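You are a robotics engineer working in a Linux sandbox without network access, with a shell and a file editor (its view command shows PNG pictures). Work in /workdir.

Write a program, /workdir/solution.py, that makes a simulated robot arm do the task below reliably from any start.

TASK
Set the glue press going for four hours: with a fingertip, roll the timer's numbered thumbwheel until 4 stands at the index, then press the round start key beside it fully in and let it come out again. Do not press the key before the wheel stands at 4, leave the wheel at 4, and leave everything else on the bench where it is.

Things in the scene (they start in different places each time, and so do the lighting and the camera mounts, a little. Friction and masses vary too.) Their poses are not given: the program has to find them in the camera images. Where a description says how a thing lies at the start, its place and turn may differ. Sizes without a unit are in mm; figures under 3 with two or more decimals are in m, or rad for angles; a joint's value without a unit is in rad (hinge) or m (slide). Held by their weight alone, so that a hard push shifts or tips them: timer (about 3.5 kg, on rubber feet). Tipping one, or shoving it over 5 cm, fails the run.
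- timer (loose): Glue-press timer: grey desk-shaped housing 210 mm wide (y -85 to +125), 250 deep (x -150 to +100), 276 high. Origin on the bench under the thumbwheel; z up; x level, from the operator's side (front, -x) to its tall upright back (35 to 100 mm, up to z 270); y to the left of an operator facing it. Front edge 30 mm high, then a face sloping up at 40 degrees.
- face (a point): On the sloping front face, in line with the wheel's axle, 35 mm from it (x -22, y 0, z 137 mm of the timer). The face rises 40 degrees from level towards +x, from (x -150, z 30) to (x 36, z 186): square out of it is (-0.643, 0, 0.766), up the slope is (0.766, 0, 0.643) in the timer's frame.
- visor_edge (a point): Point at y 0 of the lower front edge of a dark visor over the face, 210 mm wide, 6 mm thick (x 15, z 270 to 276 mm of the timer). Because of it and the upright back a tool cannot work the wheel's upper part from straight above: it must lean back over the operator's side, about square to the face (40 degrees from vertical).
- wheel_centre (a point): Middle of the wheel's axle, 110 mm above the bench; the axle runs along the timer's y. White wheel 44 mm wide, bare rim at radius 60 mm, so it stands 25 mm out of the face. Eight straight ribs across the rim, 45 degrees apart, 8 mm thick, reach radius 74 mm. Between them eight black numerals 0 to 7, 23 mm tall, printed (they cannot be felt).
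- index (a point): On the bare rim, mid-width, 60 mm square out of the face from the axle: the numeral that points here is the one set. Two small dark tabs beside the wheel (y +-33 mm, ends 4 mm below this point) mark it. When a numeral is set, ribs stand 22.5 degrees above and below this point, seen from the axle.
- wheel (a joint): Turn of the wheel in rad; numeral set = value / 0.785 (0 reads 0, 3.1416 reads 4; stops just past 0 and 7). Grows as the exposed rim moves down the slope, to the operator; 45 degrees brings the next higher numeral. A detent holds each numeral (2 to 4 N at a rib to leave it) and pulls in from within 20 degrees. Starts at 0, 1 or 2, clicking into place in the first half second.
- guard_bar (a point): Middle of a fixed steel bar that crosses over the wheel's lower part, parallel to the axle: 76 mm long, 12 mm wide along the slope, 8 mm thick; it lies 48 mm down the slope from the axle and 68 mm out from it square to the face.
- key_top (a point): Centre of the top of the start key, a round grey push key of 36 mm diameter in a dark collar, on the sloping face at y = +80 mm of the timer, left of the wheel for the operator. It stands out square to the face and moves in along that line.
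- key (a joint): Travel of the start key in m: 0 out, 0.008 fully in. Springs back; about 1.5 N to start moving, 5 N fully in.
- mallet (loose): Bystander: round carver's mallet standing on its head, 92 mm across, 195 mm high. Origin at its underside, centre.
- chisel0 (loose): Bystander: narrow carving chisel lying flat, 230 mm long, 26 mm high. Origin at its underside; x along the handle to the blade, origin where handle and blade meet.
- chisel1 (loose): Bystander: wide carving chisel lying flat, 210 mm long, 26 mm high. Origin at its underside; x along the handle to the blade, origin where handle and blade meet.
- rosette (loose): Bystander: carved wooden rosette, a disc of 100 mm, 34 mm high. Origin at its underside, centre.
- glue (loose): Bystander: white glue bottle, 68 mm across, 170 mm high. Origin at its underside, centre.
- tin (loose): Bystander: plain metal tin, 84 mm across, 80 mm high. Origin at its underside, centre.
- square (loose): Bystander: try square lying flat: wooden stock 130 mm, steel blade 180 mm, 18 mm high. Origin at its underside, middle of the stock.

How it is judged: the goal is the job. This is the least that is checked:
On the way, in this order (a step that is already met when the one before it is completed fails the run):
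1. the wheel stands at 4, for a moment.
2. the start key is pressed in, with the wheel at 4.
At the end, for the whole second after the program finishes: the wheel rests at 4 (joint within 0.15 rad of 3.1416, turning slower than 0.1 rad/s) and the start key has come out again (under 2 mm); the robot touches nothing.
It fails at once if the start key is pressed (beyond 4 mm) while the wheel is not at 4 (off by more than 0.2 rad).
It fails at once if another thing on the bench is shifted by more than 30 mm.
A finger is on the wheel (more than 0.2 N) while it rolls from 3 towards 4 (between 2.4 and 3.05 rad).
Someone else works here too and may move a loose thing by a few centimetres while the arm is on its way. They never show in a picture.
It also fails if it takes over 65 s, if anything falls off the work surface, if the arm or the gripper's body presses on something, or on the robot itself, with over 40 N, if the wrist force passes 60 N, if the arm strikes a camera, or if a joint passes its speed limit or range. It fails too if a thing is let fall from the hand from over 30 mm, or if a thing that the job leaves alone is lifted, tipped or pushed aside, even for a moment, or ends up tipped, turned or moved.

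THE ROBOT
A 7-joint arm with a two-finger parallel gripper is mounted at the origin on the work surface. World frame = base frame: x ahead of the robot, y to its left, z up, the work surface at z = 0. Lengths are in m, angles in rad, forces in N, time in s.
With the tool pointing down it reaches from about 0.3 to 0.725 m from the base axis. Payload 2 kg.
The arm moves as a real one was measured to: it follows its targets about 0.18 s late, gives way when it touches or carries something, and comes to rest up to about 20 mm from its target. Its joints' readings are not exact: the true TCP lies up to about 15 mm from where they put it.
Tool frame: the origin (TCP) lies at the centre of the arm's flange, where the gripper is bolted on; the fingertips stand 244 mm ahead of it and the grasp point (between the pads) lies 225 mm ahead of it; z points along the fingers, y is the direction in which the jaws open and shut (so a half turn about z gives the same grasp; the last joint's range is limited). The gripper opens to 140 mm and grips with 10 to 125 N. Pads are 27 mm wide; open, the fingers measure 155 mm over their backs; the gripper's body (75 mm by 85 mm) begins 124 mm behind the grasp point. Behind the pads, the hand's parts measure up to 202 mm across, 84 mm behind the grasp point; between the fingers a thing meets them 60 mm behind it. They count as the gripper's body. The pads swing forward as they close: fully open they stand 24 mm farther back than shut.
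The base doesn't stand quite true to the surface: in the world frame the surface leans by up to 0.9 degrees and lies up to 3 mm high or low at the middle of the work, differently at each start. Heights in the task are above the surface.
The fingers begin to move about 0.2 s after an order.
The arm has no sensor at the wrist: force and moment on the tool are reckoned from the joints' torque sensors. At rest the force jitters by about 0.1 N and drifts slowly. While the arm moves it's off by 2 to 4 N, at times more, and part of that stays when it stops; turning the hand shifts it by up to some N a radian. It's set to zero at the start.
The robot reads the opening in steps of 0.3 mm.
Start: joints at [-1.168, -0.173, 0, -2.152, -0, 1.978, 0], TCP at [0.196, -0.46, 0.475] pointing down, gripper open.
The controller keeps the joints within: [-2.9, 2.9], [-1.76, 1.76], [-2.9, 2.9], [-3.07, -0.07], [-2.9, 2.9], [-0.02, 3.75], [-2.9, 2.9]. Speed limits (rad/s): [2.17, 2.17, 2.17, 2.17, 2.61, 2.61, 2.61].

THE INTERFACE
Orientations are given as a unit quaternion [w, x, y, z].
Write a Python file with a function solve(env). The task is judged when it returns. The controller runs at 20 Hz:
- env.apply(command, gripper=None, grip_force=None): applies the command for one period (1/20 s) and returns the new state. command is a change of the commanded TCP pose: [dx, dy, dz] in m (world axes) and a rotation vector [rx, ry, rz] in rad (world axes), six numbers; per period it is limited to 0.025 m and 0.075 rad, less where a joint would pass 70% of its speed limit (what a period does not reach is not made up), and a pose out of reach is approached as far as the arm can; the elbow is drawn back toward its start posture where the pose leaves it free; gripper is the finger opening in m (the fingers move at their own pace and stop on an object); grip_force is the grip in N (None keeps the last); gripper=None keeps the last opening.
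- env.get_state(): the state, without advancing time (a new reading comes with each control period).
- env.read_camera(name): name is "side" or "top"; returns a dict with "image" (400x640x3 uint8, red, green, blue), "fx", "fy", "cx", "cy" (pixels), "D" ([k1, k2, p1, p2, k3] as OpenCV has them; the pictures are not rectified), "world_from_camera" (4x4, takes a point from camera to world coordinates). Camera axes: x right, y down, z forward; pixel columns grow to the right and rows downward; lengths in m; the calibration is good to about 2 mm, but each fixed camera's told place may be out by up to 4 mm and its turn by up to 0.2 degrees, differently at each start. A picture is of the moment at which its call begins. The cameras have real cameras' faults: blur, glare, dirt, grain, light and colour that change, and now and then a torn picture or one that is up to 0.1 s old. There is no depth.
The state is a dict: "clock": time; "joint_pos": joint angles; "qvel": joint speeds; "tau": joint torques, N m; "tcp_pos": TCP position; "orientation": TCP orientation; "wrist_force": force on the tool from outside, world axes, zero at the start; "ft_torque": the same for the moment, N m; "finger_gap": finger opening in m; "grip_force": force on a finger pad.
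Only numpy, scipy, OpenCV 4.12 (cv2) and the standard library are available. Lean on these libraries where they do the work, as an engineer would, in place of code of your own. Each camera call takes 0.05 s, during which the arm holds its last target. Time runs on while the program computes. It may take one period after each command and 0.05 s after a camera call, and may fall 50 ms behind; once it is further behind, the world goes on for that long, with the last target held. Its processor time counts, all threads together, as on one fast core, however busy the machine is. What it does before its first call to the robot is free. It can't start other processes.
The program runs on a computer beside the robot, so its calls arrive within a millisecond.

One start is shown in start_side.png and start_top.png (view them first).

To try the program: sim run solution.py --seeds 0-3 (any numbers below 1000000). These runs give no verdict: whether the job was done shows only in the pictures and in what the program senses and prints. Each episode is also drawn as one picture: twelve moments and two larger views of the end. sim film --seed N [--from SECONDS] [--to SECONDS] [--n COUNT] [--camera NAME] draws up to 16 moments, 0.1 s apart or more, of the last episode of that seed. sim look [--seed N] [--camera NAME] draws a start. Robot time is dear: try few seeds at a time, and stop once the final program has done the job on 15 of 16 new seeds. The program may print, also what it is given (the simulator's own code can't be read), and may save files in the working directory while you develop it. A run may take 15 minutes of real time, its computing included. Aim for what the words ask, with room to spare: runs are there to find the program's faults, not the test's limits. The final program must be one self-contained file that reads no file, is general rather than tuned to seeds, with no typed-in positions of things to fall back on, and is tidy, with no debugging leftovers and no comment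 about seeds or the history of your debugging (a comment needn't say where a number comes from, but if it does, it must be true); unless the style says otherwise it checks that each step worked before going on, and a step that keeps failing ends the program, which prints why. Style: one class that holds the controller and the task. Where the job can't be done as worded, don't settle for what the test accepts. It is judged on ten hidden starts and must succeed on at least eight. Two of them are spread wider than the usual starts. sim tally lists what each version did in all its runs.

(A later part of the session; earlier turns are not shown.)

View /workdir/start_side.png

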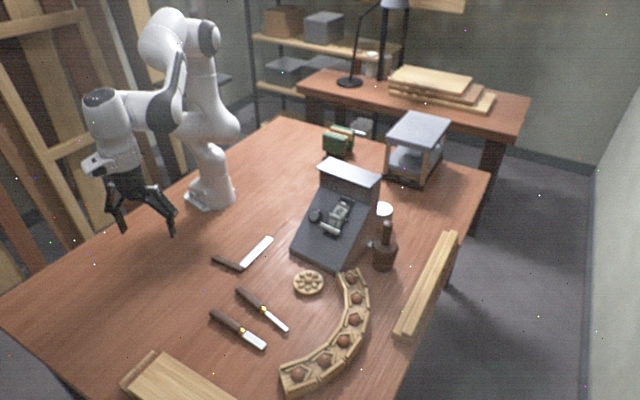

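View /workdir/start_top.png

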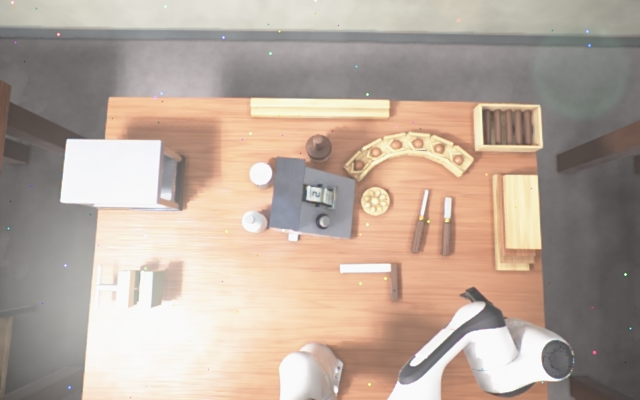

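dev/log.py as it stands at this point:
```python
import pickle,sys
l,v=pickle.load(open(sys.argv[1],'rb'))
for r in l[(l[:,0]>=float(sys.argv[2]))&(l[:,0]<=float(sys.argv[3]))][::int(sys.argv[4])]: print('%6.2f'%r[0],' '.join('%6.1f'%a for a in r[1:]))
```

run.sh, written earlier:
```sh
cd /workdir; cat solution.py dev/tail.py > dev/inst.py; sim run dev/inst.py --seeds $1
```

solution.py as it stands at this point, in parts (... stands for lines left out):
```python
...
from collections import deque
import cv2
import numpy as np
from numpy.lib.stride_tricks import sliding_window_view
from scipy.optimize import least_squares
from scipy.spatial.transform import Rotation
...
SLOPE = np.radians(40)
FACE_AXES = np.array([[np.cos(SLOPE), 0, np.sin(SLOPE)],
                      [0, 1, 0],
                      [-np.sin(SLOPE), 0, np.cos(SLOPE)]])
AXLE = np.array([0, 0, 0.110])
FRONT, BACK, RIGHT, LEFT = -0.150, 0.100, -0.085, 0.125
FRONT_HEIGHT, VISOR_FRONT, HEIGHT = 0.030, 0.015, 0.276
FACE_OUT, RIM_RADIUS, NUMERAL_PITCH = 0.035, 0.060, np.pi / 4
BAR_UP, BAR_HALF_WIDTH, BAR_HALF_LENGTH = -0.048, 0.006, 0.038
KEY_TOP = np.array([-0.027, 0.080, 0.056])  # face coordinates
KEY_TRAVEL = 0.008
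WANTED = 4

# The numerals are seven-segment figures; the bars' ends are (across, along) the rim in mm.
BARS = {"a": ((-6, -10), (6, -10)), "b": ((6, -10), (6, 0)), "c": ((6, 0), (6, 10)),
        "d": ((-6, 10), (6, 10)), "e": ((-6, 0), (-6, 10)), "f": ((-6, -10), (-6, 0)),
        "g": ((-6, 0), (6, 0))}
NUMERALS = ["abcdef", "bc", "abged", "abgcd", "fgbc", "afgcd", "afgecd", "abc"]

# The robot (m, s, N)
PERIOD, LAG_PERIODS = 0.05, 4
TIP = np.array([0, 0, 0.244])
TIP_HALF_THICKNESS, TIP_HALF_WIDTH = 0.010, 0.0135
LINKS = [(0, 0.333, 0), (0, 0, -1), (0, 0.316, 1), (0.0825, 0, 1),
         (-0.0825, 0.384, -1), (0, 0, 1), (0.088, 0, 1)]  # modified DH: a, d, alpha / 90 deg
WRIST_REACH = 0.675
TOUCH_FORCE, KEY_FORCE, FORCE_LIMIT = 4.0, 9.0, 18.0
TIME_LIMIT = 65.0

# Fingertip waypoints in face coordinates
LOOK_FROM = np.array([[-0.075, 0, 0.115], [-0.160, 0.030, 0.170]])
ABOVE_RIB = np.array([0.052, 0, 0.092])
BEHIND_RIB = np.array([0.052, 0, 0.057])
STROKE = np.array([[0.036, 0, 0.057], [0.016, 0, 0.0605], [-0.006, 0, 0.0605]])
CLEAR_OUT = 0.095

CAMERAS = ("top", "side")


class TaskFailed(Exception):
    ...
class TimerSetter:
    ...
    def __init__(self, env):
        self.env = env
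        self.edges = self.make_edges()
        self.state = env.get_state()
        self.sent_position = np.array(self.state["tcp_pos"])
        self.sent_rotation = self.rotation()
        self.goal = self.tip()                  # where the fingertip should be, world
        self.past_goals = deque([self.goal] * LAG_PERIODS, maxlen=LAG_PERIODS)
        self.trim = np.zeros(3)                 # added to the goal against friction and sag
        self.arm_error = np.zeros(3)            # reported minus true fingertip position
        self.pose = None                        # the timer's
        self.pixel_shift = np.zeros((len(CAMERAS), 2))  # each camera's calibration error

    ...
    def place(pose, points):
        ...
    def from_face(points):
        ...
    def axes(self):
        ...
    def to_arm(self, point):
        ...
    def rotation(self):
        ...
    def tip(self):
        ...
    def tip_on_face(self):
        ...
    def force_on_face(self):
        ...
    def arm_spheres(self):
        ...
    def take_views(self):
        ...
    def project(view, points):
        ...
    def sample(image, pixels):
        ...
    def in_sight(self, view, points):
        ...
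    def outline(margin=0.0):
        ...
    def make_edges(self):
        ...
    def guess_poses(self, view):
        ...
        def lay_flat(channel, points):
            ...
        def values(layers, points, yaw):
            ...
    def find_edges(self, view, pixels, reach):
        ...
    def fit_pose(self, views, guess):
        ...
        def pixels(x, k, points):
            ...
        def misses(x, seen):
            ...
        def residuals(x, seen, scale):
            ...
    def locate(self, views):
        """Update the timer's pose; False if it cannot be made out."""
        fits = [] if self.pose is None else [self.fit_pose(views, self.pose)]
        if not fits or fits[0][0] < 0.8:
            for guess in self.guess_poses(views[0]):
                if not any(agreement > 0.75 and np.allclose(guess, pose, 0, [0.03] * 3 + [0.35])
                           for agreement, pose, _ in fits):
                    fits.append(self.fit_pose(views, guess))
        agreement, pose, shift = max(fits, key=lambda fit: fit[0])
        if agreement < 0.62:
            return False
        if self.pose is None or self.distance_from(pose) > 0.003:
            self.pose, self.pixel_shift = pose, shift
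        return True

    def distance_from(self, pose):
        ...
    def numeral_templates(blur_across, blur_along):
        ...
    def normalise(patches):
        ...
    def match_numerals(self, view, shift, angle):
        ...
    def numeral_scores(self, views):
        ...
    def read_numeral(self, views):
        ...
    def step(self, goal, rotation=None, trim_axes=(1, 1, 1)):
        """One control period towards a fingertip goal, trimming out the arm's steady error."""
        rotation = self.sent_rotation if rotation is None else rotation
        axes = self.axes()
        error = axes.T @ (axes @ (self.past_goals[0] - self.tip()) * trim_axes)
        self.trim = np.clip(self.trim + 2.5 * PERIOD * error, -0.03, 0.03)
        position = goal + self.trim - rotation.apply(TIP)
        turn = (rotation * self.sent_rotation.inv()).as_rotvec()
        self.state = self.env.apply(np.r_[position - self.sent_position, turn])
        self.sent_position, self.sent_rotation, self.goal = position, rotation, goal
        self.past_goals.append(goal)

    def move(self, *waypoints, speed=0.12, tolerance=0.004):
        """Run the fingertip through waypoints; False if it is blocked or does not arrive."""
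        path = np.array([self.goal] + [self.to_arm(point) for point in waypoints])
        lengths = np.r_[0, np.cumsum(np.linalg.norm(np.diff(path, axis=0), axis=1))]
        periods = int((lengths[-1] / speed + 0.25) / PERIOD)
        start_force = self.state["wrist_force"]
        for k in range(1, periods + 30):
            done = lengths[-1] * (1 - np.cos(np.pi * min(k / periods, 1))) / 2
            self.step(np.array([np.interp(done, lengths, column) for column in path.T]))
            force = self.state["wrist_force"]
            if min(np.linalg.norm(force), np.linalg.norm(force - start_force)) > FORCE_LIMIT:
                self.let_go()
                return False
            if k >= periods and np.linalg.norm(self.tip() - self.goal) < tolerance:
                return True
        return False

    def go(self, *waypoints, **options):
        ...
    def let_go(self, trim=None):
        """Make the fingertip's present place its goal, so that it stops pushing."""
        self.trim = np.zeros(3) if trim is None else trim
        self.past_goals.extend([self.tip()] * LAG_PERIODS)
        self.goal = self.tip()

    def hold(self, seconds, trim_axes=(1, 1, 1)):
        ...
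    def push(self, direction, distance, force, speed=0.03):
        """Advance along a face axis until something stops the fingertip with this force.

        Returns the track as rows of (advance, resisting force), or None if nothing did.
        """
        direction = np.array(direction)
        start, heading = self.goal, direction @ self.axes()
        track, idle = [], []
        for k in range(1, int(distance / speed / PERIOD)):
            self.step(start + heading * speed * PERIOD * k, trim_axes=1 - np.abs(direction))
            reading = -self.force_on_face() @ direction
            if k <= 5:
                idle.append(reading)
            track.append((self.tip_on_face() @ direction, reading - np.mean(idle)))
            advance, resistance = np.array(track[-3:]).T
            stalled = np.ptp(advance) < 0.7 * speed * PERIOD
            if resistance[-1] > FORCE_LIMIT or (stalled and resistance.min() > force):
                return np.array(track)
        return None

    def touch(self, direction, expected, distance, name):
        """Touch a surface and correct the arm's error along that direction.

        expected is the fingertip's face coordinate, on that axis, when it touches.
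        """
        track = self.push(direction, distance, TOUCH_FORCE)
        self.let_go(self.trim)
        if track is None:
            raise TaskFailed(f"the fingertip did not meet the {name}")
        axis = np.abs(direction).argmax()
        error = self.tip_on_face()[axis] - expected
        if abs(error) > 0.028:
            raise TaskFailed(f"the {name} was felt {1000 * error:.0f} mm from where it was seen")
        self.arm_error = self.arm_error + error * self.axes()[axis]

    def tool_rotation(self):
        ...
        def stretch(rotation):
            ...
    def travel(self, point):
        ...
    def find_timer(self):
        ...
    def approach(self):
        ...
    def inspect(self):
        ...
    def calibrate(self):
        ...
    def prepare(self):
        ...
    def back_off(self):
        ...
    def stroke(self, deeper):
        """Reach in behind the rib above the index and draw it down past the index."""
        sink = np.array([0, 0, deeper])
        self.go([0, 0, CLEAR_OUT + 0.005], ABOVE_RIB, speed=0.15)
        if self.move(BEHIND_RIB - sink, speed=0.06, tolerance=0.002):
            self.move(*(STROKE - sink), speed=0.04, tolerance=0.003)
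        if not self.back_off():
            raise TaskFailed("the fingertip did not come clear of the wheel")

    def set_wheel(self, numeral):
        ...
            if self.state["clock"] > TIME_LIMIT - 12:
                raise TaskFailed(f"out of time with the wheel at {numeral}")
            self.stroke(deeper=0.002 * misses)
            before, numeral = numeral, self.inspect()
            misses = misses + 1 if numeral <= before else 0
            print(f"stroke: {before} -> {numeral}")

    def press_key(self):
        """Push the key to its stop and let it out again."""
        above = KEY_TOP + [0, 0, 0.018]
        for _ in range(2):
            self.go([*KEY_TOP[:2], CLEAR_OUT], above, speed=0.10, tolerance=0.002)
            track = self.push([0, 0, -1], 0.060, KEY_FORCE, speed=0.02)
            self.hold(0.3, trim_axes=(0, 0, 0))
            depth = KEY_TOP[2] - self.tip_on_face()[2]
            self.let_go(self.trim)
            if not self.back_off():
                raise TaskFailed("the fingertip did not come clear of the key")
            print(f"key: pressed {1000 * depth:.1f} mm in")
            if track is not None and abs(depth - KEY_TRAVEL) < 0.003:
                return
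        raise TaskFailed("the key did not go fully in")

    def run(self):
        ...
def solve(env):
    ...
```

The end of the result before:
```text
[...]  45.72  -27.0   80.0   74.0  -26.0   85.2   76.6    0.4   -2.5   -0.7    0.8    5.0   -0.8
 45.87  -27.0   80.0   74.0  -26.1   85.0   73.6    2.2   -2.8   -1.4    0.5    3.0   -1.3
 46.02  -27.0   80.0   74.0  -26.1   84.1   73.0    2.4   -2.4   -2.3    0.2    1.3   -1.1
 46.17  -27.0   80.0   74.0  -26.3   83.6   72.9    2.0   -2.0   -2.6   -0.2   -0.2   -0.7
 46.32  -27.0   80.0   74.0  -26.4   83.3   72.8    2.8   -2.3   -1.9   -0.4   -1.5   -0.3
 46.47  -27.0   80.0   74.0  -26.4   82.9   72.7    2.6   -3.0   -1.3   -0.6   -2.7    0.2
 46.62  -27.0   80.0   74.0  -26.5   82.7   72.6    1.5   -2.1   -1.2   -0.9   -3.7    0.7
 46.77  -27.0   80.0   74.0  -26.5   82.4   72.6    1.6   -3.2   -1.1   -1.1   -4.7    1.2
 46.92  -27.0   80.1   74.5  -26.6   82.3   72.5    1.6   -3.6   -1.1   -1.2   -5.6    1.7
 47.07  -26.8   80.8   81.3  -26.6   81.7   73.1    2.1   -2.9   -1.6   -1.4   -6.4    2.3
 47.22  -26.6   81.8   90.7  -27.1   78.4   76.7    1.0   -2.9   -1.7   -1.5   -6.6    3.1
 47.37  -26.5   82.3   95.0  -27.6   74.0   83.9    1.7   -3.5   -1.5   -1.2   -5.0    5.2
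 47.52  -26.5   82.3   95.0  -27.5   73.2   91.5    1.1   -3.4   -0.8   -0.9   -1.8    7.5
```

```bash
cd /workdir; python3 - <<'E'
s=open('solution.py').read()
def R(a,b):
    global s
    assert s.count(a)==1,a
    s=s.replace(a,b)
R("[-0.027, 0.080, 0.056]","[-0.026, 0.080, 0.060]")
R("PERIOD, LAG_PERIODS = 0.05, 4","PERIOD = 0.05\nLAG_WEIGHTS = np.array([1, 2, 3, 2, 1, 0, 0]) / 9  # the arm's response to its last goals\nGAIN_P, GAIN_I = 1.0, 3.5")
R("= 0.010, 0.0135","= 0.0075, 0.0135")
R("deque([self.goal] * LAG_PERIODS, maxlen=LAG_PERIODS)","deque([self.goal] * len(LAG_WEIGHTS), maxlen=len(LAG_WEIGHTS))")
R("[self.tip()] * LAG_PERIODS","[self.tip()] * len(LAG_WEIGHTS)")
R("(self.past_goals[0] - self.tip())","(LAG_WEIGHTS @ np.array(self.past_goals) - self.tip())")
R("2.5 * PERIOD * error","GAIN_I * PERIOD * error")
R("goal + self.trim - rot","goal + self.trim + GAIN_P * np.clip(error, -0.01, 0.01) - rot")
R("STROKE = np.array([[0.036, 0, 0.057], [0.016, 0, 0.0605], [-0.006, 0, 0.0605]])",
  "STROKE = np.array([[0.036, 0, 0.057], [0.016, 0, 0.061], [-0.005, 0, 0.061], [-0.008, 0, 0.070]])")
R("ABOVE_RIB = np.array([0.052, 0, 0.092])","ABOVE_RIB = np.array([0.052, 0, 0.090])")
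R("""        if self.move(BEHIND_RIB - sink, speed=0.06, tolerance=0.002):
            self.move(*(STROKE - sink), speed=0.04, tolerance=0.003)
""","""        if self.move(BEHIND_RIB - sink, speed=0.06):
            self.move(*(STROKE - sink), speed=0.035, tolerance=0.012)
""")
a=s.index("    def press_key"); b=s.index("    def run(")
s=s[:a]+'''    def release_key(self):
        """Draw back slowly; True if the key's spring follows the fingertip out."""
        self.let_go(self.trim)
        depths, forces = [], []
        for _ in range(40):
            self.step(self.goal + self.axes()[2] * 0.02 * PERIOD)
            depths.append(KEY_TOP[2] - self.tip_on_face()[2])
            forces.append(self.force_on_face()[2])
            if depths[-1] < -0.008:
                break
        depths, forces = np.array(depths), np.array(forces)
        sprung, free = forces[(depths > 0.001) & (depths < 0.006)], forces[depths < -0.002]
        return len(sprung) > 0 and len(free) > 0 and sprung.mean() - free.mean() > 0.7

    def press_key(self):
        """Push the key to its stop and let it out again."""
        for _ in range(2):
            self.go([*KEY_TOP[:2], CLEAR_OUT], KEY_TOP + [0, 0, 0.015], speed=0.10)
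            stopped = self.push([0, 0, -1], 0.060, KEY_FORCE, speed=0.02)
            self.hold(0.2, trim_axes=(0, 0, 0))
            depth = KEY_TOP[2] - self.tip_on_face()[2]
            came_out = self.release_key()
            if not self.back_off():
                raise TaskFailed("the fingertip did not come clear of the key")
            print(f"key: pressed {1000 * depth:.1f} mm in")
            if stopped and abs(depth - KEY_TRAVEL) < 0.003:
                if not came_out:
                    raise TaskFailed("the key was pressed, but was not felt to come out again")
                return
        raise TaskFailed("the key did not go fully in")

'''+s[b:]
R('''        """Advance along a face axis until something stops the fingertip with this force.

        Returns the track as rows of (advance, resisting force), or None if nothing did.
        """''','''        """Advance along a face axis; True once something stops the fingertip with this force."""''')
R("""                return np.array(track)
        return None""","""                return True
        return False""")
R("track = self.push(direction","stopped = self.push(direction")
R("if track is None:","if not stopped:")
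open('solution.py','w').write(s)
E
bash dev/run.sh 1-2
```

```text
seed 1: ran (40.72 s, 0.92 s of it while the program computed)
  peaks (forces smoothed over 0.04 s; joint_speed as a share of its limit): {'wrist_N': 12.41, 'joint_speed': 0.32}
  printed:
    0.1 True [ 0.445  0.264 -0.002  2.195] [0.91  0.462 0.513] (1, array([0.759, 0.925]))
    3.8 True [ 0.445  0.264 -0.002  2.195] [0.982] (1, array([0.727, 0.925]))
    13.4 arm_error [-7.672  7.76   4.619] q [-0.116  0.509  0.213 -1.594  0.498  1.702 -0.712] lean 0
    14.1 True [ 0.445  0.264 -0.002  2.195] [0.962] (1, array([0.73 , 0.927]))
    20.2 True [ 0.445  0.264 -0.002  2.195] [0.94] (2, array([0.765, 0.949]))
    stroke: 1 -> 2
    26.2 True [ 0.445  0.264 -0.002  2.195] [0.94] (3, array([0.797, 0.95 ]))
    stroke: 2 -> 3
    32.2 True [ 0.445  0.264 -0.002  2.195] [0.92] (4, array([0.818, 0.934]))
    stroke: 3 -> 4
    key: pressed 7.7 mm in
    39.0 True [ 0.445  0.264 -0.002  2.195] [0.922] (4, array([0.816, 0.93 ]))
    done: the wheel stands at 4 and the key has been pressed
    /workdir/data/r_445_264.pkl
seed 2: ran (39.62 s, 0.97 s of it while the program computed)
  peaks (forces smoothed over 0.04 s; joint_speed as a share of its limit): {'wrist_N': 12.65, 'joint_speed': 0.28}
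  printed:
    0.1 True [ 0.566  0.153 -0.002  1.393] [1.    0.397] (1, array([0.804, 0.944]))
    3.3 True [ 0.566  0.153 -0.002  1.393] [0.959] (1, array([0.769, 0.941]))
    12.8 arm_error [-6.182  6.865  3.813] q [-0.394  0.258  0.147 -2.002  0.776  2.068 -0.525] lean 0
    13.6 True [ 0.566  0.153 -0.002  1.393] [0.929] (1, array([0.754, 0.935]))
    19.5 True [ 0.566  0.153 -0.002  1.393] [0.957] (2, array([0.831, 0.965]))
    stroke: 1 -> 2
    25.1 True [ 0.566  0.153 -0.002  1.393] [0.928] (3, array([0.878, 0.936]))
    stroke: 2 -> 3
    30.9 True [ 0.566  0.153 -0.002  1.393] [0.899] (4, array([0.866, 0.944]))
    stroke: 3 -> 4
    key: pressed 9.3 mm in
    37.9 True [ 0.566  0.153 -0.002  1.393] [0.943] (4, array([0.851, 0.938]))
    done: the wheel stands at 4 and the key has been pressed
    /workdir/data/r_566_153.pkl
seed 1 drawn, picture: /workdir/pics/film_21_1.png
seed 2 drawn, picture: /workdir/pics/film_21_2.png
2 run
```

```bash
cd /workdir; python3 dev/log.py data/r_566_153.pkl 4 20 3; echo; python3 dev/log.py data/r_566_153.pkl 31 38 3; echo;  python3 dev/log.py data/r_445_264.pkl 27 32 2; sim film --seed 1 --from 28.5 --to 31.5 --n 12
```

```text
  4.03  -69.1   -0.0  171.8  -59.5   -1.2  187.7   -0.6   -0.7    0.3    4.3   -4.6    2.1
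  4.18  -77.5    0.0  154.9  -63.3   -0.6  178.6    1.4    1.4    2.4    2.5   -4.2    1.0
  4.33  -87.5    0.0  134.9  -75.9   -1.0  160.8    0.2   -1.7    0.6    1.4   -3.8   -0.0
  4.48  -97.9    0.0  114.2  -87.3   -0.3  138.7   -0.9   -0.1   -0.5    2.6   -3.3    0.6
  4.63 -105.0    0.0   94.4  -93.8    0.3  119.6    0.6   -0.4    0.4    3.7   -3.3    2.1
  4.78 -105.0    0.0   77.1 -100.0   -0.4  103.4   -0.1   -0.5    0.5    2.7   -3.4    2.2
  4.93 -105.0    0.0   65.9 -105.6   -0.6   84.7   -0.2    1.0    0.2    1.6   -3.1    0.8
  5.08 -105.0   -0.0   62.0 -107.4    0.9   67.3   -0.7   -0.8   -1.4    2.5   -3.0    0.4
  5.23 -105.0   -0.0   59.0 -104.6    1.6   60.6    0.5    0.7    1.2    3.3   -3.6    0.8
  5.38 -105.0   -0.0   54.5 -103.9    0.3   60.0    0.2    1.4    0.4    2.9   -4.3    0.8
  5.53 -105.0   -0.0   50.0 -104.3   -0.9   58.9    0.1    1.0    0.4    2.4   -4.2    0.8
  5.68 -105.0   -0.0   45.5 -104.7   -0.9   54.9   -0.3   -0.2    1.2    2.1   -3.7    0.8
  5.83 -105.0   -0.0   41.0 -104.9    0.0   49.7    0.2    0.3    1.2    2.0   -3.4    0.8
  5.98 -105.0    0.0   36.5 -104.8    0.2   45.0   -0.3    0.1    0.5    1.9   -3.5    0.8
  6.13 -105.0    0.0   32.0 -104.7   -0.3   40.7   -0.1   -0.1    0.9    1.8   -3.5    0.8
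  6.28 -105.0    0.0   27.5 -104.8   -0.5   38.9    0.6    1.9    8.8    1.6   -3.3    0.8
  6.43 -104.7   -0.5   36.4 -104.8   -0.5   35.0    0.6    1.8    8.7    1.6   -3.2    0.8
  6.58 -104.8   -0.3   43.0 -104.9   -0.6   35.2    0.2    1.4    2.8    1.6   -3.2    0.8
  6.73 -105.0   -0.0   52.7 -106.1   -1.2   36.4   -0.3   -0.9   -1.1    1.8   -3.0    1.6
  6.88  -97.3   -0.0   54.0 -107.7   -3.7   43.6    0.2   -1.1   -0.7    2.9   -2.1    4.3
  7.03  -92.3   -0.0   54.0 -100.3   -4.8   53.4    0.1    1.0    0.5    4.1   -0.0    6.6
  7.18  -92.0   -0.0   54.0  -92.9   -4.9   59.8    1.2    1.2    1.9    3.8    2.7    5.5
  7.33  -92.0   -0.0   54.0  -92.6    1.1   56.4   -0.3    0.3   -1.6    3.6    4.5    2.7
  7.48  -87.5   -0.0   54.0  -91.9    6.3   51.8   -0.4    0.8   -0.7    3.6    2.6    2.5
  7.63  -83.0   -0.0   54.0  -89.8    3.8   52.7   -0.8    1.0   -0.7    3.6   -0.5    3.7
  7.78  -78.5   -0.0   54.0  -86.8   -1.3   55.1    0.3    0.9   -0.4    3.6   -1.5    3.8
  7.93  -74.0    0.0   54.0  -83.6   -1.2   53.5   -0.6   -0.2    1.1    3.6   -0.7    3.4
  8.08  -69.5    0.0   54.0  -79.4   -0.5   51.8    1.2    0.5    0.4    3.6   -0.3    4.0
  8.23  -65.0    0.0   54.0  -75.2   -1.5   53.2   -0.3    1.3    0.2    3.6    0.1    5.1
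  8.38  -60.5   -0.0   54.0  -70.9   -2.8   55.4    0.5   -0.7    0.5    3.6    1.2    5.0
  8.53  -56.0   -0.0   54.0  -67.9   -2.7   55.4   -3.9   -1.8    1.0    3.6    2.7    4.3
  8.68  -51.5   -0.0   54.0  -67.7   -2.6   55.4   -5.7   -1.9    0.7    3.6    4.1    3.5
  8.83  -64.5   -2.3   55.2  -62.4   -2.7   55.7   -0.2   -0.5    1.0    3.6    4.1    3.5
  8.98  -73.1   -1.3   54.7  -65.2   -2.4   56.7    0.7   -0.7    0.1    4.4    4.2    3.1
  9.13  -85.0   -1.7   54.0  -69.2   -0.2   56.7   -0.9    0.4    1.0    5.0    3.9    2.3
  9.28  -85.0  -19.1   54.0  -76.7    1.7   55.7   -0.4   -0.0    0.9    3.9    2.9    1.3
  9.43  -85.0  -38.9   54.0  -82.8   -5.9   54.2   -0.1    1.4    0.8    2.0    0.3    0.8
  9.58  -85.0  -59.2   54.0  -84.6  -30.5   54.8    0.7   -0.3   -1.4    1.2   -2.9    0.7
  9.73  -84.7  -78.0   54.0  -85.4  -56.0   55.1   -0.6   -0.3   -0.4    1.1   -2.6    0.1
  9.88  -68.3  -78.0   54.0  -85.2  -71.0   52.5   -2.4   -0.5   -0.7    1.5   -1.1   -0.1
 10.03  -56.2  -78.0   54.0  -75.4  -76.3   50.4    0.7    0.8    0.1    2.1   -1.9    1.2
 10.18  -49.3  -78.0   54.0  -60.2  -82.3   51.3   -0.6    0.0    0.6    2.9   -1.7    3.0
 10.33  -48.0  -78.0   54.0  -49.8  -83.7   53.0    0.7   -0.4   -0.5    2.6    1.0    4.1
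 10.48  -48.0  -78.0   54.0  -47.4  -82.6   54.5   -0.8    0.3   -0.3    1.8    3.9    4.2
 10.63  -48.0  -75.0   54.0  -48.5  -79.3   52.8   -0.4   -0.9   -0.7    1.6    4.7    4.2
 10.78  -48.0  -70.5   54.0  -48.8  -78.6   52.4    0.8   -1.3   -0.4    2.0    4.7    5.0
 10.93  -48.0  -66.0   54.0  -48.2  -76.9   53.2   -1.4   -1.2   -0.2    2.3    4.7    5.7
 11.08  -48.0  -61.5   54.0  -47.7  -72.5   53.8    0.6   -1.1    0.3    2.2    4.7    6.0
 11.23  -48.0  -57.0   54.0  -48.1  -67.0   54.0    0.1    0.4    0.7    2.1    4.7    6.0
 11.38  -48.0  -52.5   54.0  -48.8  -61.3   53.9   -0.8    0.5    0.7    2.3    4.7    6.0
 11.53  -48.0  -48.0   54.0  -48.7  -56.0   54.0   -0.3   -0.3   -0.4    2.8    4.7    6.1
 11.68  -48.0  -43.5   54.0  -48.3  -50.8   54.4   -0.6   -1.0    0.7    3.1    4.7    6.0
 11.83  -48.0  -39.0   54.0  -48.2  -45.4   54.4    0.6   -0.5    0.2    3.2    4.7    5.8
 11.98  -48.0  -34.5   54.0  -48.2  -44.7   54.5    0.9   -4.1   -1.1    3.3    4.7    5.6
 12.13  -48.0  -30.0   54.0  -48.2  -44.6   54.6   -0.1   -5.9   -3.1    3.4    4.7    5.3
 12.28  -48.1  -58.2   54.3  -48.2  -51.7   54.7   -0.7   -4.5   -3.2    3.5    4.7    5.2
 12.43  -48.0  -64.0   65.0  -47.8  -52.6   55.3   -1.0    0.2   -0.3    3.4    4.5    5.1
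 12.58  -48.0  -64.0   83.4  -45.3  -57.4   61.1   -1.3    0.5   -1.0    2.9    2.2    4.4
 12.73  -48.0  -64.0   94.2  -45.5  -63.9   76.2    0.9   -1.1   -0.8    1.3    0.0    4.4
 12.88  -48.3  -63.2   95.3  -49.6  -67.9   91.3    0.2   -0.8   -0.3    0.6    0.9    4.8
 13.03  -53.1  -52.0   98.8  -51.4  -67.0   95.4   -0.5   -0.5   -1.3    2.0    2.9    4.6
 13.18  -61.5  -32.0  105.0  -50.6  -60.5   95.4   -0.1   -0.4   -0.5    3.1    4.8    4.7
 13.33  -69.9  -12.0  111.2  -56.0  -43.6   99.6   -0.2   -1.2   -0.4    2.1    7.2    6.2
 13.48  -74.7   -0.8  114.7  -68.6  -21.1  111.0    0.4    0.5    0.4    1.3    9.4    7.2
 14.03  -74.4   -0.0  114.9  -73.0    6.7  115.1   -0.8   -0.1   -0.5    2.8   10.2    5.4
 14.18  -64.9   -0.0  113.0  -72.6    6.5  115.0   -0.4   -1.2   -0.4    2.2    5.6    5.0
 14.33  -45.8   -0.0  109.2  -69.5    4.0  115.6   -0.7   -0.1    0.1    1.5    2.6    4.7
 14.48  -20.6   -0.0  104.1  -57.7    2.7  110.8   -1.4   -1.1    1.5    2.9    0.8    3.8
 14.63    6.4    0.0   98.8  -30.6    2.2  102.1   -0.9   -0.5   -0.1    5.2   -0.6    4.4
 14.78   30.1    0.0   94.2    1.7    1.5   98.2   -0.3    0.9    0.7    4.8   -1.6    6.4
 14.93   46.3   -0.0   91.1   24.2    1.4   98.7    0.5   -0.1   -0.6    2.6   -2.3    6.7
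 15.08   52.0    0.0   90.0   37.1    1.1   95.4   -0.1    1.0    0.1    2.8   -3.1    4.7
 15.23   52.0    0.0   90.0   46.8    1.3   88.4    0.4   -2.1    0.8    5.2   -3.6    3.9
 15.38   52.0   -0.0   89.6   53.0    0.8   86.7    1.5   -1.0    0.2    6.3   -4.4    5.4
 15.53   52.0   -0.0   84.5   52.6   -2.6   90.3    0.5    0.8    0.5    5.6   -4.2    6.5
 15.68   52.0    0.0   75.2   50.9   -3.1   91.2   -0.7   -1.2    0.9    5.7   -2.5    5.5
 15.83   52.0    0.0   65.3   54.3    0.0   82.3    0.4   -0.4    0.2    5.8   -1.4    2.9
 15.98   52.0    0.0   58.4   55.8    2.5   68.1    1.2    0.3    0.2    4.1   -2.0    1.6
 16.13   52.0    0.0   57.0   51.7    2.2   59.2   -0.7    0.2   -1.0    2.7   -3.3    2.2
 16.28   51.2    0.0   57.0   47.6    1.6   58.1   -1.5   -1.2   -0.1    3.7   -4.4    2.5
 16.43   48.8    0.0   57.0   49.3    1.2   57.8    0.8   -0.0   -1.0    5.9   -5.1    1.9
 16.58   45.0    0.0   57.0   51.8    1.4   56.0    1.2    0.9   -0.4    6.2   -5.7    1.9
 16.73   40.0    0.0   57.0   48.9   -0.1   57.9   -0.2    0.3    0.2    4.8   -6.3    2.2
 16.88   33.9    0.0   57.4   41.4   -2.5   60.2   -0.1    0.5    1.2    3.9   -5.8    1.2
 17.03   27.2    0.0   58.8   38.1   -3.1   59.0    0.7   -0.2    0.2    4.1   -4.3   -0.3
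 17.18   20.1    0.0   60.2   37.3   -3.1   59.1    4.7    1.2    1.4    1.9   -2.8   -1.0
 17.33   12.9   -0.0   61.0   32.4   -3.1   61.0    8.2    2.7    5.6   -2.9   -1.1   -1.4
 17.48    5.9    0.0   61.0   17.5   -2.3   64.7    1.7   -2.1    2.4   -7.1    0.4   -2.5
 17.63   -0.5    0.0   61.0    1.0    0.9   61.8   -0.6    0.6    1.0   -6.4    1.3   -4.4
 17.78   -5.3    0.0   61.9   -5.8    1.2   60.8   -1.9    2.7    4.5   -2.0    0.7   -4.4
 17.93   -6.6   -0.0   65.9   -5.9    1.2   60.8   -2.3    2.4    3.6    0.8    0.0   -4.3
 18.08   -7.6    0.0   68.7   -6.1    1.1   61.0    0.5    0.3    1.0    1.4   -0.6   -3.5
 18.23   -8.0    0.0   69.9   -6.7    0.6   61.6    1.9   -0.1    0.2    1.2   -1.1   -1.0
 18.38   -7.9   -0.0   72.0   -8.8   -2.3   65.1    1.2   -0.0    0.3    1.1   -1.0    2.1
 18.53   -7.7   -0.0   80.7   -9.8   -3.3   69.3   -0.9   -0.3   -0.7    1.8    0.6    3.9
 18.68   -7.5   -0.1   90.7   -8.2   -1.5   75.4    0.0   -1.4    0.2    2.6    2.0    4.8
 18.83   -7.3   -0.1   95.0   -6.7   -0.1   85.1    1.0    0.3   -0.0    2.5    2.5    6.0
 18.98  -14.7   -0.1   97.2   -7.3   -0.7   94.4    0.8    0.7    0.1    2.1    2.5    6.8
 19.13  -33.6   -0.0  102.8  -12.1   -1.1   98.7    0.2   -0.5   -0.7    2.3    2.9    6.2
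 19.28  -55.8   -0.0  109.3  -23.3   -1.3  103.9    1.7   -0.8    0.7    1.8    3.5    4.7
 19.43  -71.6   -0.0  114.0  -46.3   -1.0  109.3    1.6   -0.6   -0.8   -0.2    4.2    3.2
 20.00  -74.4   -0.0  114.9  -78.7    2.5  112.3   -0.2   -0.7   -0.7   -0.2    4.4    2.4

 31.38  -74.8    0.3  114.9  -79.8    2.2  111.5    0.2   -0.8   -0.2   -0.2    3.7    2.8
 31.53  -72.1    4.8  113.8  -77.2    2.0  111.1   -0.5    0.5   -1.7    4.7    2.5    4.0
 31.68  -66.3   14.2  111.5  -69.1    1.1  112.8    0.4    0.1    0.7    4.6    2.1    5.7
 31.83  -58.2   27.4  108.2  -66.4    4.1  114.5   -0.5   -1.4   -0.1    2.5    4.1    5.6
 31.98  -48.7   42.9  104.3  -64.2   20.9  109.8   -1.2   -1.1   -1.0    2.5    7.3    4.6
 32.13  -38.8   59.1  100.2  -53.7   43.0  104.3   -0.2    0.3   -0.8    4.3    6.8    4.8
 32.28  -29.6   74.1   96.5  -38.8   56.9  103.1    0.6   -0.7   -0.0    4.2    4.0    5.1
 32.43  -26.0   80.0   87.6  -31.1   67.8  101.1    0.8    1.8    1.6    2.4    3.2    3.8
 32.58  -26.0   80.0   78.3  -29.9   78.6   91.6   -0.8    0.4    1.1    2.6    4.1    2.5
 32.73  -26.0   80.0   75.0  -28.0   85.0   79.4   -0.8    1.2   -0.9    4.3    3.2    2.8
 32.88  -26.0   80.0   75.0  -25.4   84.9   75.8    1.2   -0.3   -0.3    4.7    0.5    3.5
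 33.03  -26.0   80.0   74.0  -26.3   83.2   76.2    1.2    0.3    1.0    4.6   -1.8    3.4
 33.18  -26.0   80.0   71.0  -26.4   82.3   76.4   -0.4    1.2    0.7    4.8   -3.3    3.4
 33.33  -26.0   80.0   68.0  -25.0   81.4   75.5    0.4    0.1    0.4    4.8   -4.4    3.4
 33.48  -26.0   80.0   65.0  -24.1   80.6   73.3   -0.3    0.6   -0.8    4.1   -5.0    3.4
 33.63  -26.0   80.0   62.0  -25.2   80.1   70.4   -0.2    0.1    1.4    3.2   -5.2    3.4
 33.78  -26.0   80.0   59.0  -26.3   79.7   67.4    0.9   -0.3    0.1    3.0   -5.1    3.4
 33.93  -26.0   80.0   56.0  -25.4   79.4   64.3   -1.6   -0.2   -0.1    3.1   -5.0    3.4
 34.08  -26.0   80.0   53.0  -24.4   79.1   61.5    0.4   -1.1   -0.4    2.5   -4.6    3.4
 34.23  -26.0   80.0   50.0  -25.1   79.3   58.8    0.0   -0.2    1.9    1.8   -4.1    3.4
 34.38  -26.0   80.0   47.0  -25.0   79.3   57.6    0.7    0.1    1.8    1.3   -3.7    3.4
 34.53  -26.0   80.0   44.0  -24.9   79.3   56.2    0.6    0.6    2.9    0.8   -3.3    3.4
 34.68  -26.0   80.0   41.0  -24.9   79.2   54.3    0.5    1.7    2.8    0.2   -2.9    3.4
 34.83  -26.0   80.0   38.0  -24.8   79.2   52.4    0.7    1.2    5.1   -0.4   -2.5    3.4
 34.98  -26.0   80.0   35.0  -24.8   79.2   50.9    1.4    3.7   10.2   -1.0   -2.1    3.4
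 35.13  -26.0   80.0   32.0  -24.9   79.2   50.8    1.2    3.8   10.2   -1.6   -1.7    3.4
 35.28  -26.0   80.0   31.0  -24.8   79.2   50.8    1.6    3.4   12.4   -1.8   -1.6    3.4
 35.43  -24.8   79.2   51.7  -24.8   79.2   50.7    0.9    3.3   12.2   -1.8   -1.6    3.4
 35.58  -24.8   79.2   54.7  -25.1   79.0   52.2    1.6    2.0    4.0   -1.7   -1.5    3.3
 35.73  -24.8   79.2   57.7  -25.4   78.5   54.4    1.6    1.7    2.4   -1.6   -1.3    2.7
 35.88  -24.8   79.2   60.7  -25.9   77.9   55.7    1.4    1.1    2.7   -1.1   -0.8    2.6
 36.03  -24.8   79.2   63.7  -25.9   77.9   58.2    2.0    1.4    0.8   -0.6   -0.1    3.3
 36.18  -24.8   79.2   66.7  -27.6   77.1   61.7   -0.1    0.7    0.4    0.2    0.7    4.0
 36.33  -24.8   79.2   69.7  -28.3   76.7   64.4   -0.3    0.3   -0.4    2.0    1.9    4.6
 36.48  -24.8   79.2   72.7  -25.8   77.5   67.5   -0.3    0.3    0.3    3.4    3.1    5.3
 36.63  -24.8   79.1   75.8  -24.3   78.0   71.7   -0.8   -0.0    0.4    3.5    3.9    5.8
 36.78  -24.9   78.5   84.4  -25.5   78.3   75.3    0.4   -1.6   -0.2    3.4    4.5    5.6
 36.93  -25.0   77.9   93.0  -27.0   79.8   79.5   -0.7   -0.8   -0.2    4.1    4.6    5.7
 37.08  -25.0   77.7   95.0  -25.3   79.8   87.3    0.4   -0.3   -1.7    5.1    3.7    7.0
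 37.23  -28.7   71.9   96.5  -22.5   76.9   95.3    1.7    0.6   -0.9    4.6    3.2    8.0
 37.38  -38.8   56.2  100.5  -24.9   74.2   99.3    0.5    0.4   -0.5    3.3    3.9    7.1
 37.53  -52.3   35.3  105.9  -31.9   67.0  102.5    1.4    2.3    0.2    2.0    2.9    5.2
 37.68  -65.1   15.4  111.0  -43.6   46.6  106.6   -0.4    0.4    0.4    0.1    0.0    3.6
 37.83  -73.3    2.6  114.3  -59.6   21.1  110.2    0.7   -1.3    1.1   -1.8   -1.3    2.5

 27.01  -37.9   -0.0  107.6  -67.4   -4.5  112.6    0.3   -4.4   -2.5    1.0    4.6    4.3
 27.11  -20.6   -0.0  104.1  -58.2   -3.1  110.5   -1.0   -3.1   -1.3    2.4    6.1    4.3
 27.21   -2.5   -0.0  100.5  -43.5   -0.5  108.6   -0.2   -3.5   -1.6    4.5    6.9    4.3
 27.31   14.8    0.0   97.1  -22.4    0.4  106.5    1.2   -3.5   -1.6    6.3    7.0    3.7
 27.41   30.1    0.0   94.2    1.4    0.0  103.3    3.0   -3.8   -1.3    6.5    6.9    2.8
 27.51   41.9    0.0   91.9   21.9    1.0   99.0    3.8   -3.9   -1.7    4.7    6.8    1.9
 27.61   49.4    0.0   90.5   34.6    3.3   94.7    3.3   -4.4   -1.4    2.1    6.2    1.4
 27.71   52.0    0.0   90.0   40.0    4.8   91.9    2.9   -4.3   -1.6    0.9    4.9    1.4
 27.81   52.0    0.0   90.0   42.9    4.3   90.6    2.3   -4.2   -1.5    1.8    3.3    1.4
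 27.91   52.0    0.0   90.0   46.4    2.5   89.9    1.1   -3.9   -2.8    3.9    1.9    1.4
 28.01   52.0    0.0   89.6   50.9    0.8   89.3    1.5   -3.7    0.2    5.4    1.2    1.6
 28.11   52.0    0.0   86.8   54.0   -0.2   89.4    1.9   -4.5   -1.6    5.4    1.0    1.8
 28.21   52.0    0.0   81.7   54.7   -0.1   89.6    1.0   -4.6   -2.0    4.6    1.1    1.9
 28.31   52.0    0.0   75.2   52.8    0.5   87.4    2.0   -4.1   -1.1    3.8    1.1    1.8
 28.41   52.0    0.0   68.4   50.2    1.6   82.7    0.9   -2.0   -1.9    3.7    0.8    1.4
 28.51   52.0    0.0   62.5   49.7    1.6   75.7    1.6   -3.5   -1.5    4.5    0.2    1.0
 28.61   52.0    0.0   58.4   51.4    0.6   67.9    1.2   -4.3   -2.1    5.2   -0.3    0.9
 28.71   52.0    0.0   57.0   53.3   -0.2   61.1    1.9   -3.5   -2.8    5.2   -0.4    1.3
 28.81   51.9    0.0   57.0   53.8    0.0   57.4    1.4   -4.1   -1.1    4.6   -0.3    1.9
 28.91   51.2   -0.0   57.0   53.1    0.5   56.9    1.3   -4.8   -2.8    4.1   -0.4    2.3
 29.01   49.8    0.0   57.0   51.9    0.6   57.7    2.3   -5.1   -1.3    3.8   -0.6    2.3
 29.11   47.7   -0.0   57.0   51.0    0.6   58.2    1.5   -5.7   -2.5    3.8   -0.8    2.0
 29.21   45.0    0.0   57.0   50.3    0.5   58.1    1.7   -4.6   -2.2    3.7   -1.0    1.6
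 29.31   41.8    0.0   57.0   49.2    0.7   57.8    3.1   -3.0   -2.2    3.5   -1.2    1.2
 29.41   38.0    0.0   57.0   47.2    1.0   57.8    1.6   -3.8   -2.4    2.8   -1.5    1.0
 29.51   33.9    0.0   57.4   44.1    1.1   58.0    3.1   -4.1   -1.1    2.0   -1.8    0.7
 29.61   29.5    0.0   58.3   39.7    1.1   57.5    2.0   -3.5   -1.7    1.2   -2.2    0.4
 29.71   24.9    0.0   59.2   37.2    1.0   57.2    7.1   -1.8    2.9    0.6   -2.6    0.3
 29.81   20.1    0.0   60.2   36.2    1.2   57.7    6.5   -2.5    0.0   -0.9   -3.0    0.4
 29.91   15.3    0.0   61.0   33.6    1.0   58.7    7.6   -1.8    1.7   -3.5   -3.4    0.7
 30.01   10.5    0.0   61.0   27.5    0.8   60.6    7.3   -1.6    3.9   -6.5   -3.7    0.8
 30.11    5.9   -0.0   61.0   18.5    0.6   62.0    5.5   -2.4    0.7   -8.8   -4.0    0.5
 30.21    1.5    0.0   61.0    9.0    0.3   61.3    2.1   -4.7   -1.2   -9.5   -4.2    0.1
 30.31   -2.4   -0.0   61.0    0.3    0.2   61.1    1.4   -1.9    0.2   -8.6   -4.2    0.1
 30.41   -5.3    0.0   61.9   -5.5    0.1   60.9   -0.9   -4.0    2.0   -6.4   -4.3    0.0
 30.51   -6.2    0.0   64.7   -7.2    0.1   61.0    1.1   -4.8   -1.1   -4.0   -4.3    0.1
 30.61   -7.0    0.0   67.0   -6.3   -0.8   61.2    1.6   -4.0   -1.5   -2.6   -4.3    0.1
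 30.71   -7.6    0.0   68.7   -5.7   -2.0   61.8    2.6   -4.1   -2.5   -2.4   -3.9    0.7
 30.81   -7.9    0.0   69.7   -5.9   -3.1   63.2    2.0   -3.5   -0.7   -2.6   -3.1    1.8
 30.91   -8.0    0.0   70.0   -7.2   -3.9   65.5    1.1   -4.1   -2.1   -3.0   -1.9    3.0
 31.01   -7.9   -0.3   72.0   -9.3   -3.7   68.0    1.4   -3.6   -1.8   -2.9   -0.6    4.0
 31.11   -7.8   -1.1   77.3  -10.5   -2.6   69.8    2.2   -3.9   -2.3   -2.3    0.6    4.4
 31.21   -7.5   -2.2   84.3  -10.2   -1.9   71.7    1.7   -3.1   -2.6   -1.4    1.4    4.5
 31.31   -7.3   -3.2   90.7   -8.5   -2.4   75.4    1.0   -2.6   -2.6   -0.7    1.9    5.0
 31.41   -7.2   -3.8   94.5   -6.7   -3.5   81.6    3.0   -3.6   -1.4   -0.6    2.3    5.8
 31.51   -8.0   -3.8   95.3   -6.1   -4.3   89.4    1.9   -3.7   -1.8   -0.9    2.8    6.6
 31.61  -14.6   -3.5   97.2   -7.1   -4.4   95.7    3.9   -3.4   -1.1   -1.3    3.1    6.7
 31.71  -26.4   -2.8  100.7  -10.0   -3.5   98.7    2.2   -3.1   -1.8   -1.3    3.3    5.9
 31.81  -41.1   -1.9  105.0  -15.5   -1.8   99.5    3.6   -2.1   -1.8   -1.0    3.1    4.8
 31.91  -55.8   -1.1  109.3  -24.9   -0.6  100.1    2.0   -4.1   -2.6   -1.1    2.4    4.3
picture: /workdir/pics/part_0_1.png
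```

View /workdir/pics/part_0_1.png

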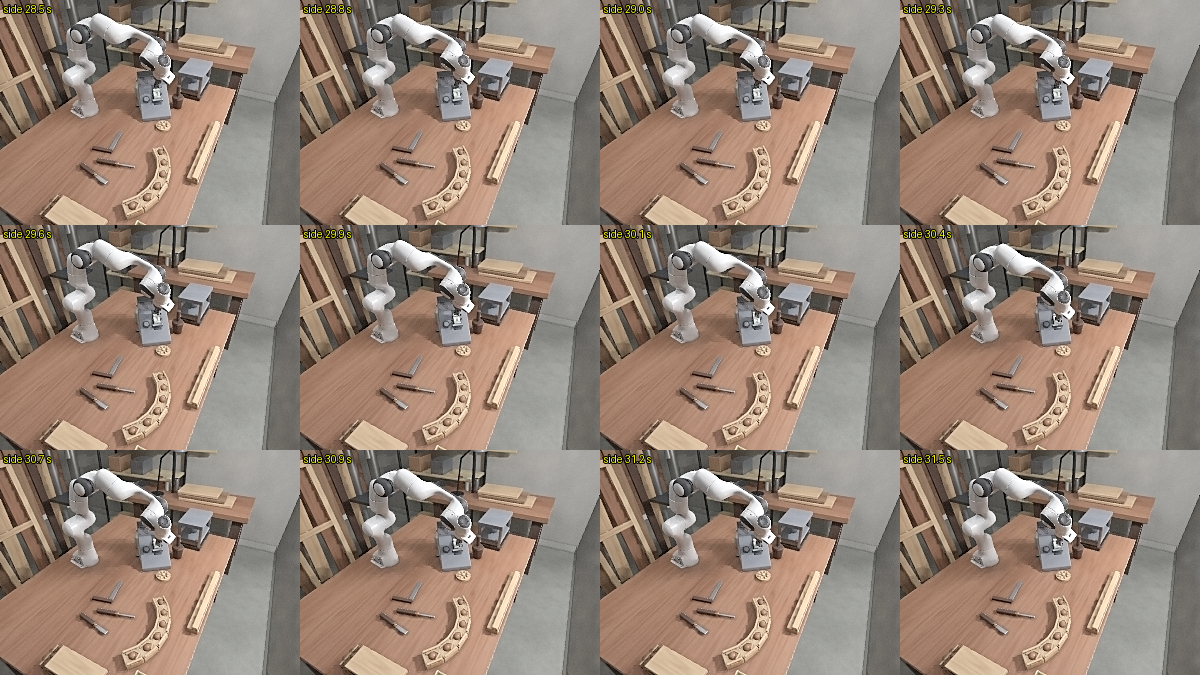

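```bash
cd /workdir; sed -i 's/GAIN_P, GAIN_I = 1.0, 3.5/GAIN_P, GAIN_I = 0.6, 3.0/; s/\[0.016, 0, 0.061\], \[-0.005, 0, 0.061\], \[-0.008, 0, 0.070\]/[0.016, 0, 0.060], [-0.006, 0, 0.060], [-0.008, 0, 0.070]/' solution.py; bash dev/run.sh 3-10 | grep -v -e drawn -e printed -e stroke:
```

```text
seed 3: ran (47.62 s, 1.42 s of it while the program computed)
  peaks (forces smoothed over 0.04 s; joint_speed as a share of its limit): {'wrist_N': 13.52, 'joint_speed': 0.33}
    0.1 True [ 0.584  0.02  -0.003  1.592] [0.91  0.449] (0, array([0.875, 0.954]))
    3.4 True [ 0.584  0.02  -0.003  1.592] [0.919] (0, array([0.873, 0.953]))
    13.4 arm_error [-3.637  6.166  0.379] q [-0.609  0.614  0.245 -1.452  0.509  1.736 -0.586] lean 0
    14.1 True [ 0.584  0.02  -0.003  1.592] [0.915] (0, array([0.869, 0.95 ]))
    20.2 True [ 0.584  0.02  -0.003  1.592] [0.901] (1, array([0.799, 0.941]))
    26.4 True [ 0.584  0.02  -0.003  1.592] [0.887] (2, array([0.811, 0.948]))
    32.5 True [ 0.584  0.02  -0.003  1.592] [0.901] (3, array([0.818, 0.958]))
    38.7 True [ 0.584  0.02  -0.003  1.592] [0.901] (4, array([0.834, 0.939]))
    key: pressed 10.9 mm in
    45.9 True [ 0.584  0.02  -0.003  1.592] [0.914] (4, array([0.834, 0.94 ]))
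    done: the wheel stands at 4 and the key has been pressed
    /workdir/data/r_584_20.pkl
seed 4: ran (40.4 s, 1.25 s of it while the program computed)
  peaks (forces smoothed over 0.04 s; joint_speed as a share of its limit): {'wrist_N': 13.9, 'joint_speed': 0.25}
    0.1 True [ 0.589  0.056 -0.001  0.982] [0.872 0.449] (1, array([0.797, 0.918]))
    3.2 True [ 0.589  0.056 -0.001  0.982] [0.87] (1, array([0.814, 0.93 ]))
    12.8 arm_error [-3.059 -1.653  4.958] q [-0.455  0.105  0.043 -2.217  0.923  2.233 -0.458] lean 0
    13.6 True [ 0.589  0.056 -0.001  0.982] [0.889] (1, array([0.795, 0.922]))
    19.6 True [ 0.589  0.056 -0.001  0.982] [0.9] (2, array([0.793, 0.944]))
    25.7 True [ 0.589  0.056 -0.001  0.982] [0.887] (3, array([0.849, 0.942]))
    31.9 True [ 0.589  0.056 -0.001  0.982] [0.886] (4, array([0.868, 0.921]))
    key: pressed 9.5 mm in
    38.7 True [ 0.589  0.056 -0.001  0.982] [0.931] (4, array([0.866, 0.924]))
    done: the wheel stands at 4 and the key has been pressed
    /workdir/data/r_589_55.pkl
seed 5: ran (46.95 s, 1.05 s of it while the program computed)
  peaks (forces smoothed over 0.04 s; joint_speed as a share of its limit): {'wrist_N': 12.6, 'joint_speed': 0.28}
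    0.1 True [ 0.512  0.075 -0.001  1.63 ] [0.936 0.269] (0, array([0.894, 0.955]))
    3.1 True [ 0.512  0.075 -0.001  1.63 ] [0.905] (0, array([0.888, 0.954]))
    12.9 arm_error [-4.403  3.768  0.363] q [-0.537  0.369  0.185 -1.816  0.597  1.831 -0.677] lean 0
    13.7 True [ 0.512  0.075 -0.001  1.63 ] [0.901] (0, array([0.892, 0.952]))
    19.9 True [ 0.512  0.075 -0.001  1.63 ] [0.901] (1, array([0.812, 0.954]))
    26.1 True [ 0.512  0.075 -0.001  1.63 ] [0.887] (2, array([0.803, 0.964]))
    32.1 True [ 0.512  0.075 -0.001  1.63 ] [0.901] (3, array([0.849, 0.965]))
    38.2 True [ 0.512  0.075 -0.001  1.63 ] [0.859] (4, array([0.85 , 0.954]))
    key: pressed 8.5 mm in
    45.2 True [ 0.512  0.075 -0.001  1.63 ] [0.914] (4, array([0.848, 0.952]))
    done: the wheel stands at 4 and the key has been pressed
    /workdir/data/r_511_74.pkl
seed 6: ran (34.73 s, 1.08 s of it while the program computed)
  peaks (forces smoothed over 0.04 s; joint_speed as a share of its limit): {'wrist_N': 11.51, 'joint_speed': 0.27}
    0.1 True [0.524 0.16  0.    1.584] [0.949] (2, array([0.819, 0.967]))
    3.3 True [0.524 0.16  0.    1.584] [0.959] (2, array([0.83 , 0.964]))
    13.1 arm_error [-4.722  4.29   3.155] q [-0.388  0.294  0.161 -1.932  0.694  1.948 -0.599] lean -0
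    13.8 True [0.524 0.16  0.    1.584] [0.944] (2, array([0.818, 0.965]))
    20.0 True [0.524 0.16  0.    1.584] [0.944] (3, array([0.835, 0.967]))
    26.2 True [0.524 0.16  0.    1.584] [0.93] (4, array([0.861, 0.953]))
    key: pressed 8.6 mm in
    33.0 True [0.524 0.16  0.    1.584] [0.944] (4, array([0.846, 0.955]))
    done: the wheel stands at 4 and the key has been pressed
    /workdir/data/r_524_159.pkl
seed 7: ran (20.1 s, 2.3 s of it while the program computed)
  peaks (forces smoothed over 0.04 s; joint_speed as a share of its limit): {'wrist_N': 8.06, 'joint_speed': 0.3}
    0.1 True [0.562 0.136 0.    1.722] [0.833 0.41  0.449] (1, array([0.576, 0.668]))
    3.3 True [0.562 0.136 0.    1.722] [0.786 0.311 0.377] (1, array([0.561, 0.686]))
    13.5 arm_error [-4.84   3.068  2.272] q [-0.431  0.536  0.236 -1.568  0.551  1.795 -0.577] lean 0
    14.2 True [0.562 0.136 0.    1.722] [0.779 0.373 0.373] (1, array([0.579, 0.708]))
    14.2 True [0.562 0.136 0.    1.722] [0.779 0.339 0.373] (1, array([0.577, 0.708]))
    14.2 True [0.562 0.136 0.    1.722] [0.765 0.305 0.373] (1, array([0.578, 0.71 ]))
    17.3 True [0.562 0.136 0.    1.722] [0.817] (1, array([0.586, 0.671]))
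    17.3 True [0.562 0.136 0.    1.722] [0.817] (1, array([0.59 , 0.672]))
    17.3 True [0.562 0.136 0.    1.722] [0.831] (1, array([0.593, 0.673]))
    stopped: no numeral can be read at the index
    /workdir/data/r_562_135.pkl
seed 8: ran (35.61 s, 1.41 s of it while the program computed)
  peaks (forces smoothed over 0.04 s; joint_speed as a share of its limit): {'wrist_N': 12.91, 'joint_speed': 0.29}
    0.1 True [ 0.536  0.214 -0.001  1.743] [0.808 0.41 ] (2, array([0.819, 0.955]))
    3.5 True [ 0.536  0.214 -0.001  1.743] [0.814] (2, array([0.813, 0.961]))
    13.3 arm_error [-3.527  3.594 -0.057] q [-0.302  0.423  0.214 -1.751  0.629  1.904 -0.564] lean -0
    14.1 True [ 0.536  0.214 -0.001  1.743] [0.812] (2, array([0.805, 0.962]))
    20.2 True [ 0.536  0.214 -0.001  1.743] [0.779 0.475] (3, array([0.829, 0.96 ]))
    26.6 True [ 0.536  0.214 -0.001  1.743] [0.794 0.39 ] (4, array([0.841, 0.955]))
    key: pressed 8.6 mm in
    33.7 True [ 0.536  0.214 -0.001  1.743] [0.771 0.4  ] (4, array([0.838, 0.934]))
    done: the wheel stands at 4 and the key has been pressed
    /workdir/data/r_535_213.pkl
seed 9: ran (34.58 s, 0.82 s of it while the program computed)
  peaks (forces smoothed over 0.04 s; joint_speed as a share of its limit): {'wrist_N': 12.26, 'joint_speed': 0.28}
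    0.1 True [ 0.577  0.075 -0.     1.38 ] [0.923 0.513] (2, array([0.817, 0.955]))
    3.0 True [ 0.577  0.075 -0.     1.38 ] [0.867] (2, array([0.839, 0.947]))
    12.6 arm_error [-7.039  4.331  1.244] q [-0.554  0.347  0.189 -1.869  0.695  1.982 -0.544] lean 0
    13.4 True [ 0.577  0.075 -0.     1.38 ] [0.873] (2, array([0.835, 0.956]))
    19.5 True [ 0.577  0.075 -0.     1.38 ] [0.859] (3, array([0.833, 0.954]))
    25.8 True [ 0.577  0.075 -0.     1.38 ] [0.915] (4, array([0.852, 0.941]))
    key: pressed 9.2 mm in
    32.8 True [ 0.577  0.075 -0.     1.38 ] [0.914] (4, array([0.866, 0.946]))
    done: the wheel stands at 4 and the key has been pressed
    /workdir/data/r_577_75.pkl
seed 10: ran (40.42 s, 1.02 s of it while the program computed)
  peaks (forces smoothed over 0.04 s; joint_speed as a share of its limit): {'wrist_N': 13.77, 'joint_speed': 0.32}
    0.1 True [ 0.615 -0.001  0.001  1.399] [0.949 0.308 0.295] (1, array([0.782, 0.944]))
    3.1 True [ 0.615 -0.001  0.001  1.399] [0.959] (1, array([0.785, 0.946]))
    12.8 arm_error [-6.648  3.94   0.415] q [-0.668  0.566  0.249 -1.534  0.568  1.845 -0.507] lean 0
    13.6 True [ 0.615 -0.001  0.001  1.399] [0.93] (1, array([0.784, 0.942]))
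    19.6 True [ 0.615 -0.001  0.001  1.399] [0.93] (2, array([0.83 , 0.961]))
    25.8 True [ 0.615 -0.001  0.001  1.399] [0.944] (3, array([0.81 , 0.959]))
    32.0 True [ 0.615 -0.001  0.001  1.399] [0.93] (4, array([0.856, 0.951]))
    key: pressed 7.6 mm in
    38.7 True [ 0.615 -0.001  0.001  1.399] [0.943] (4, array([0.847, 0.953]))
    done: the wheel stands at 4 and the key has been pressed
    /workdir/data/r_614_-1.pkl
8 run
```

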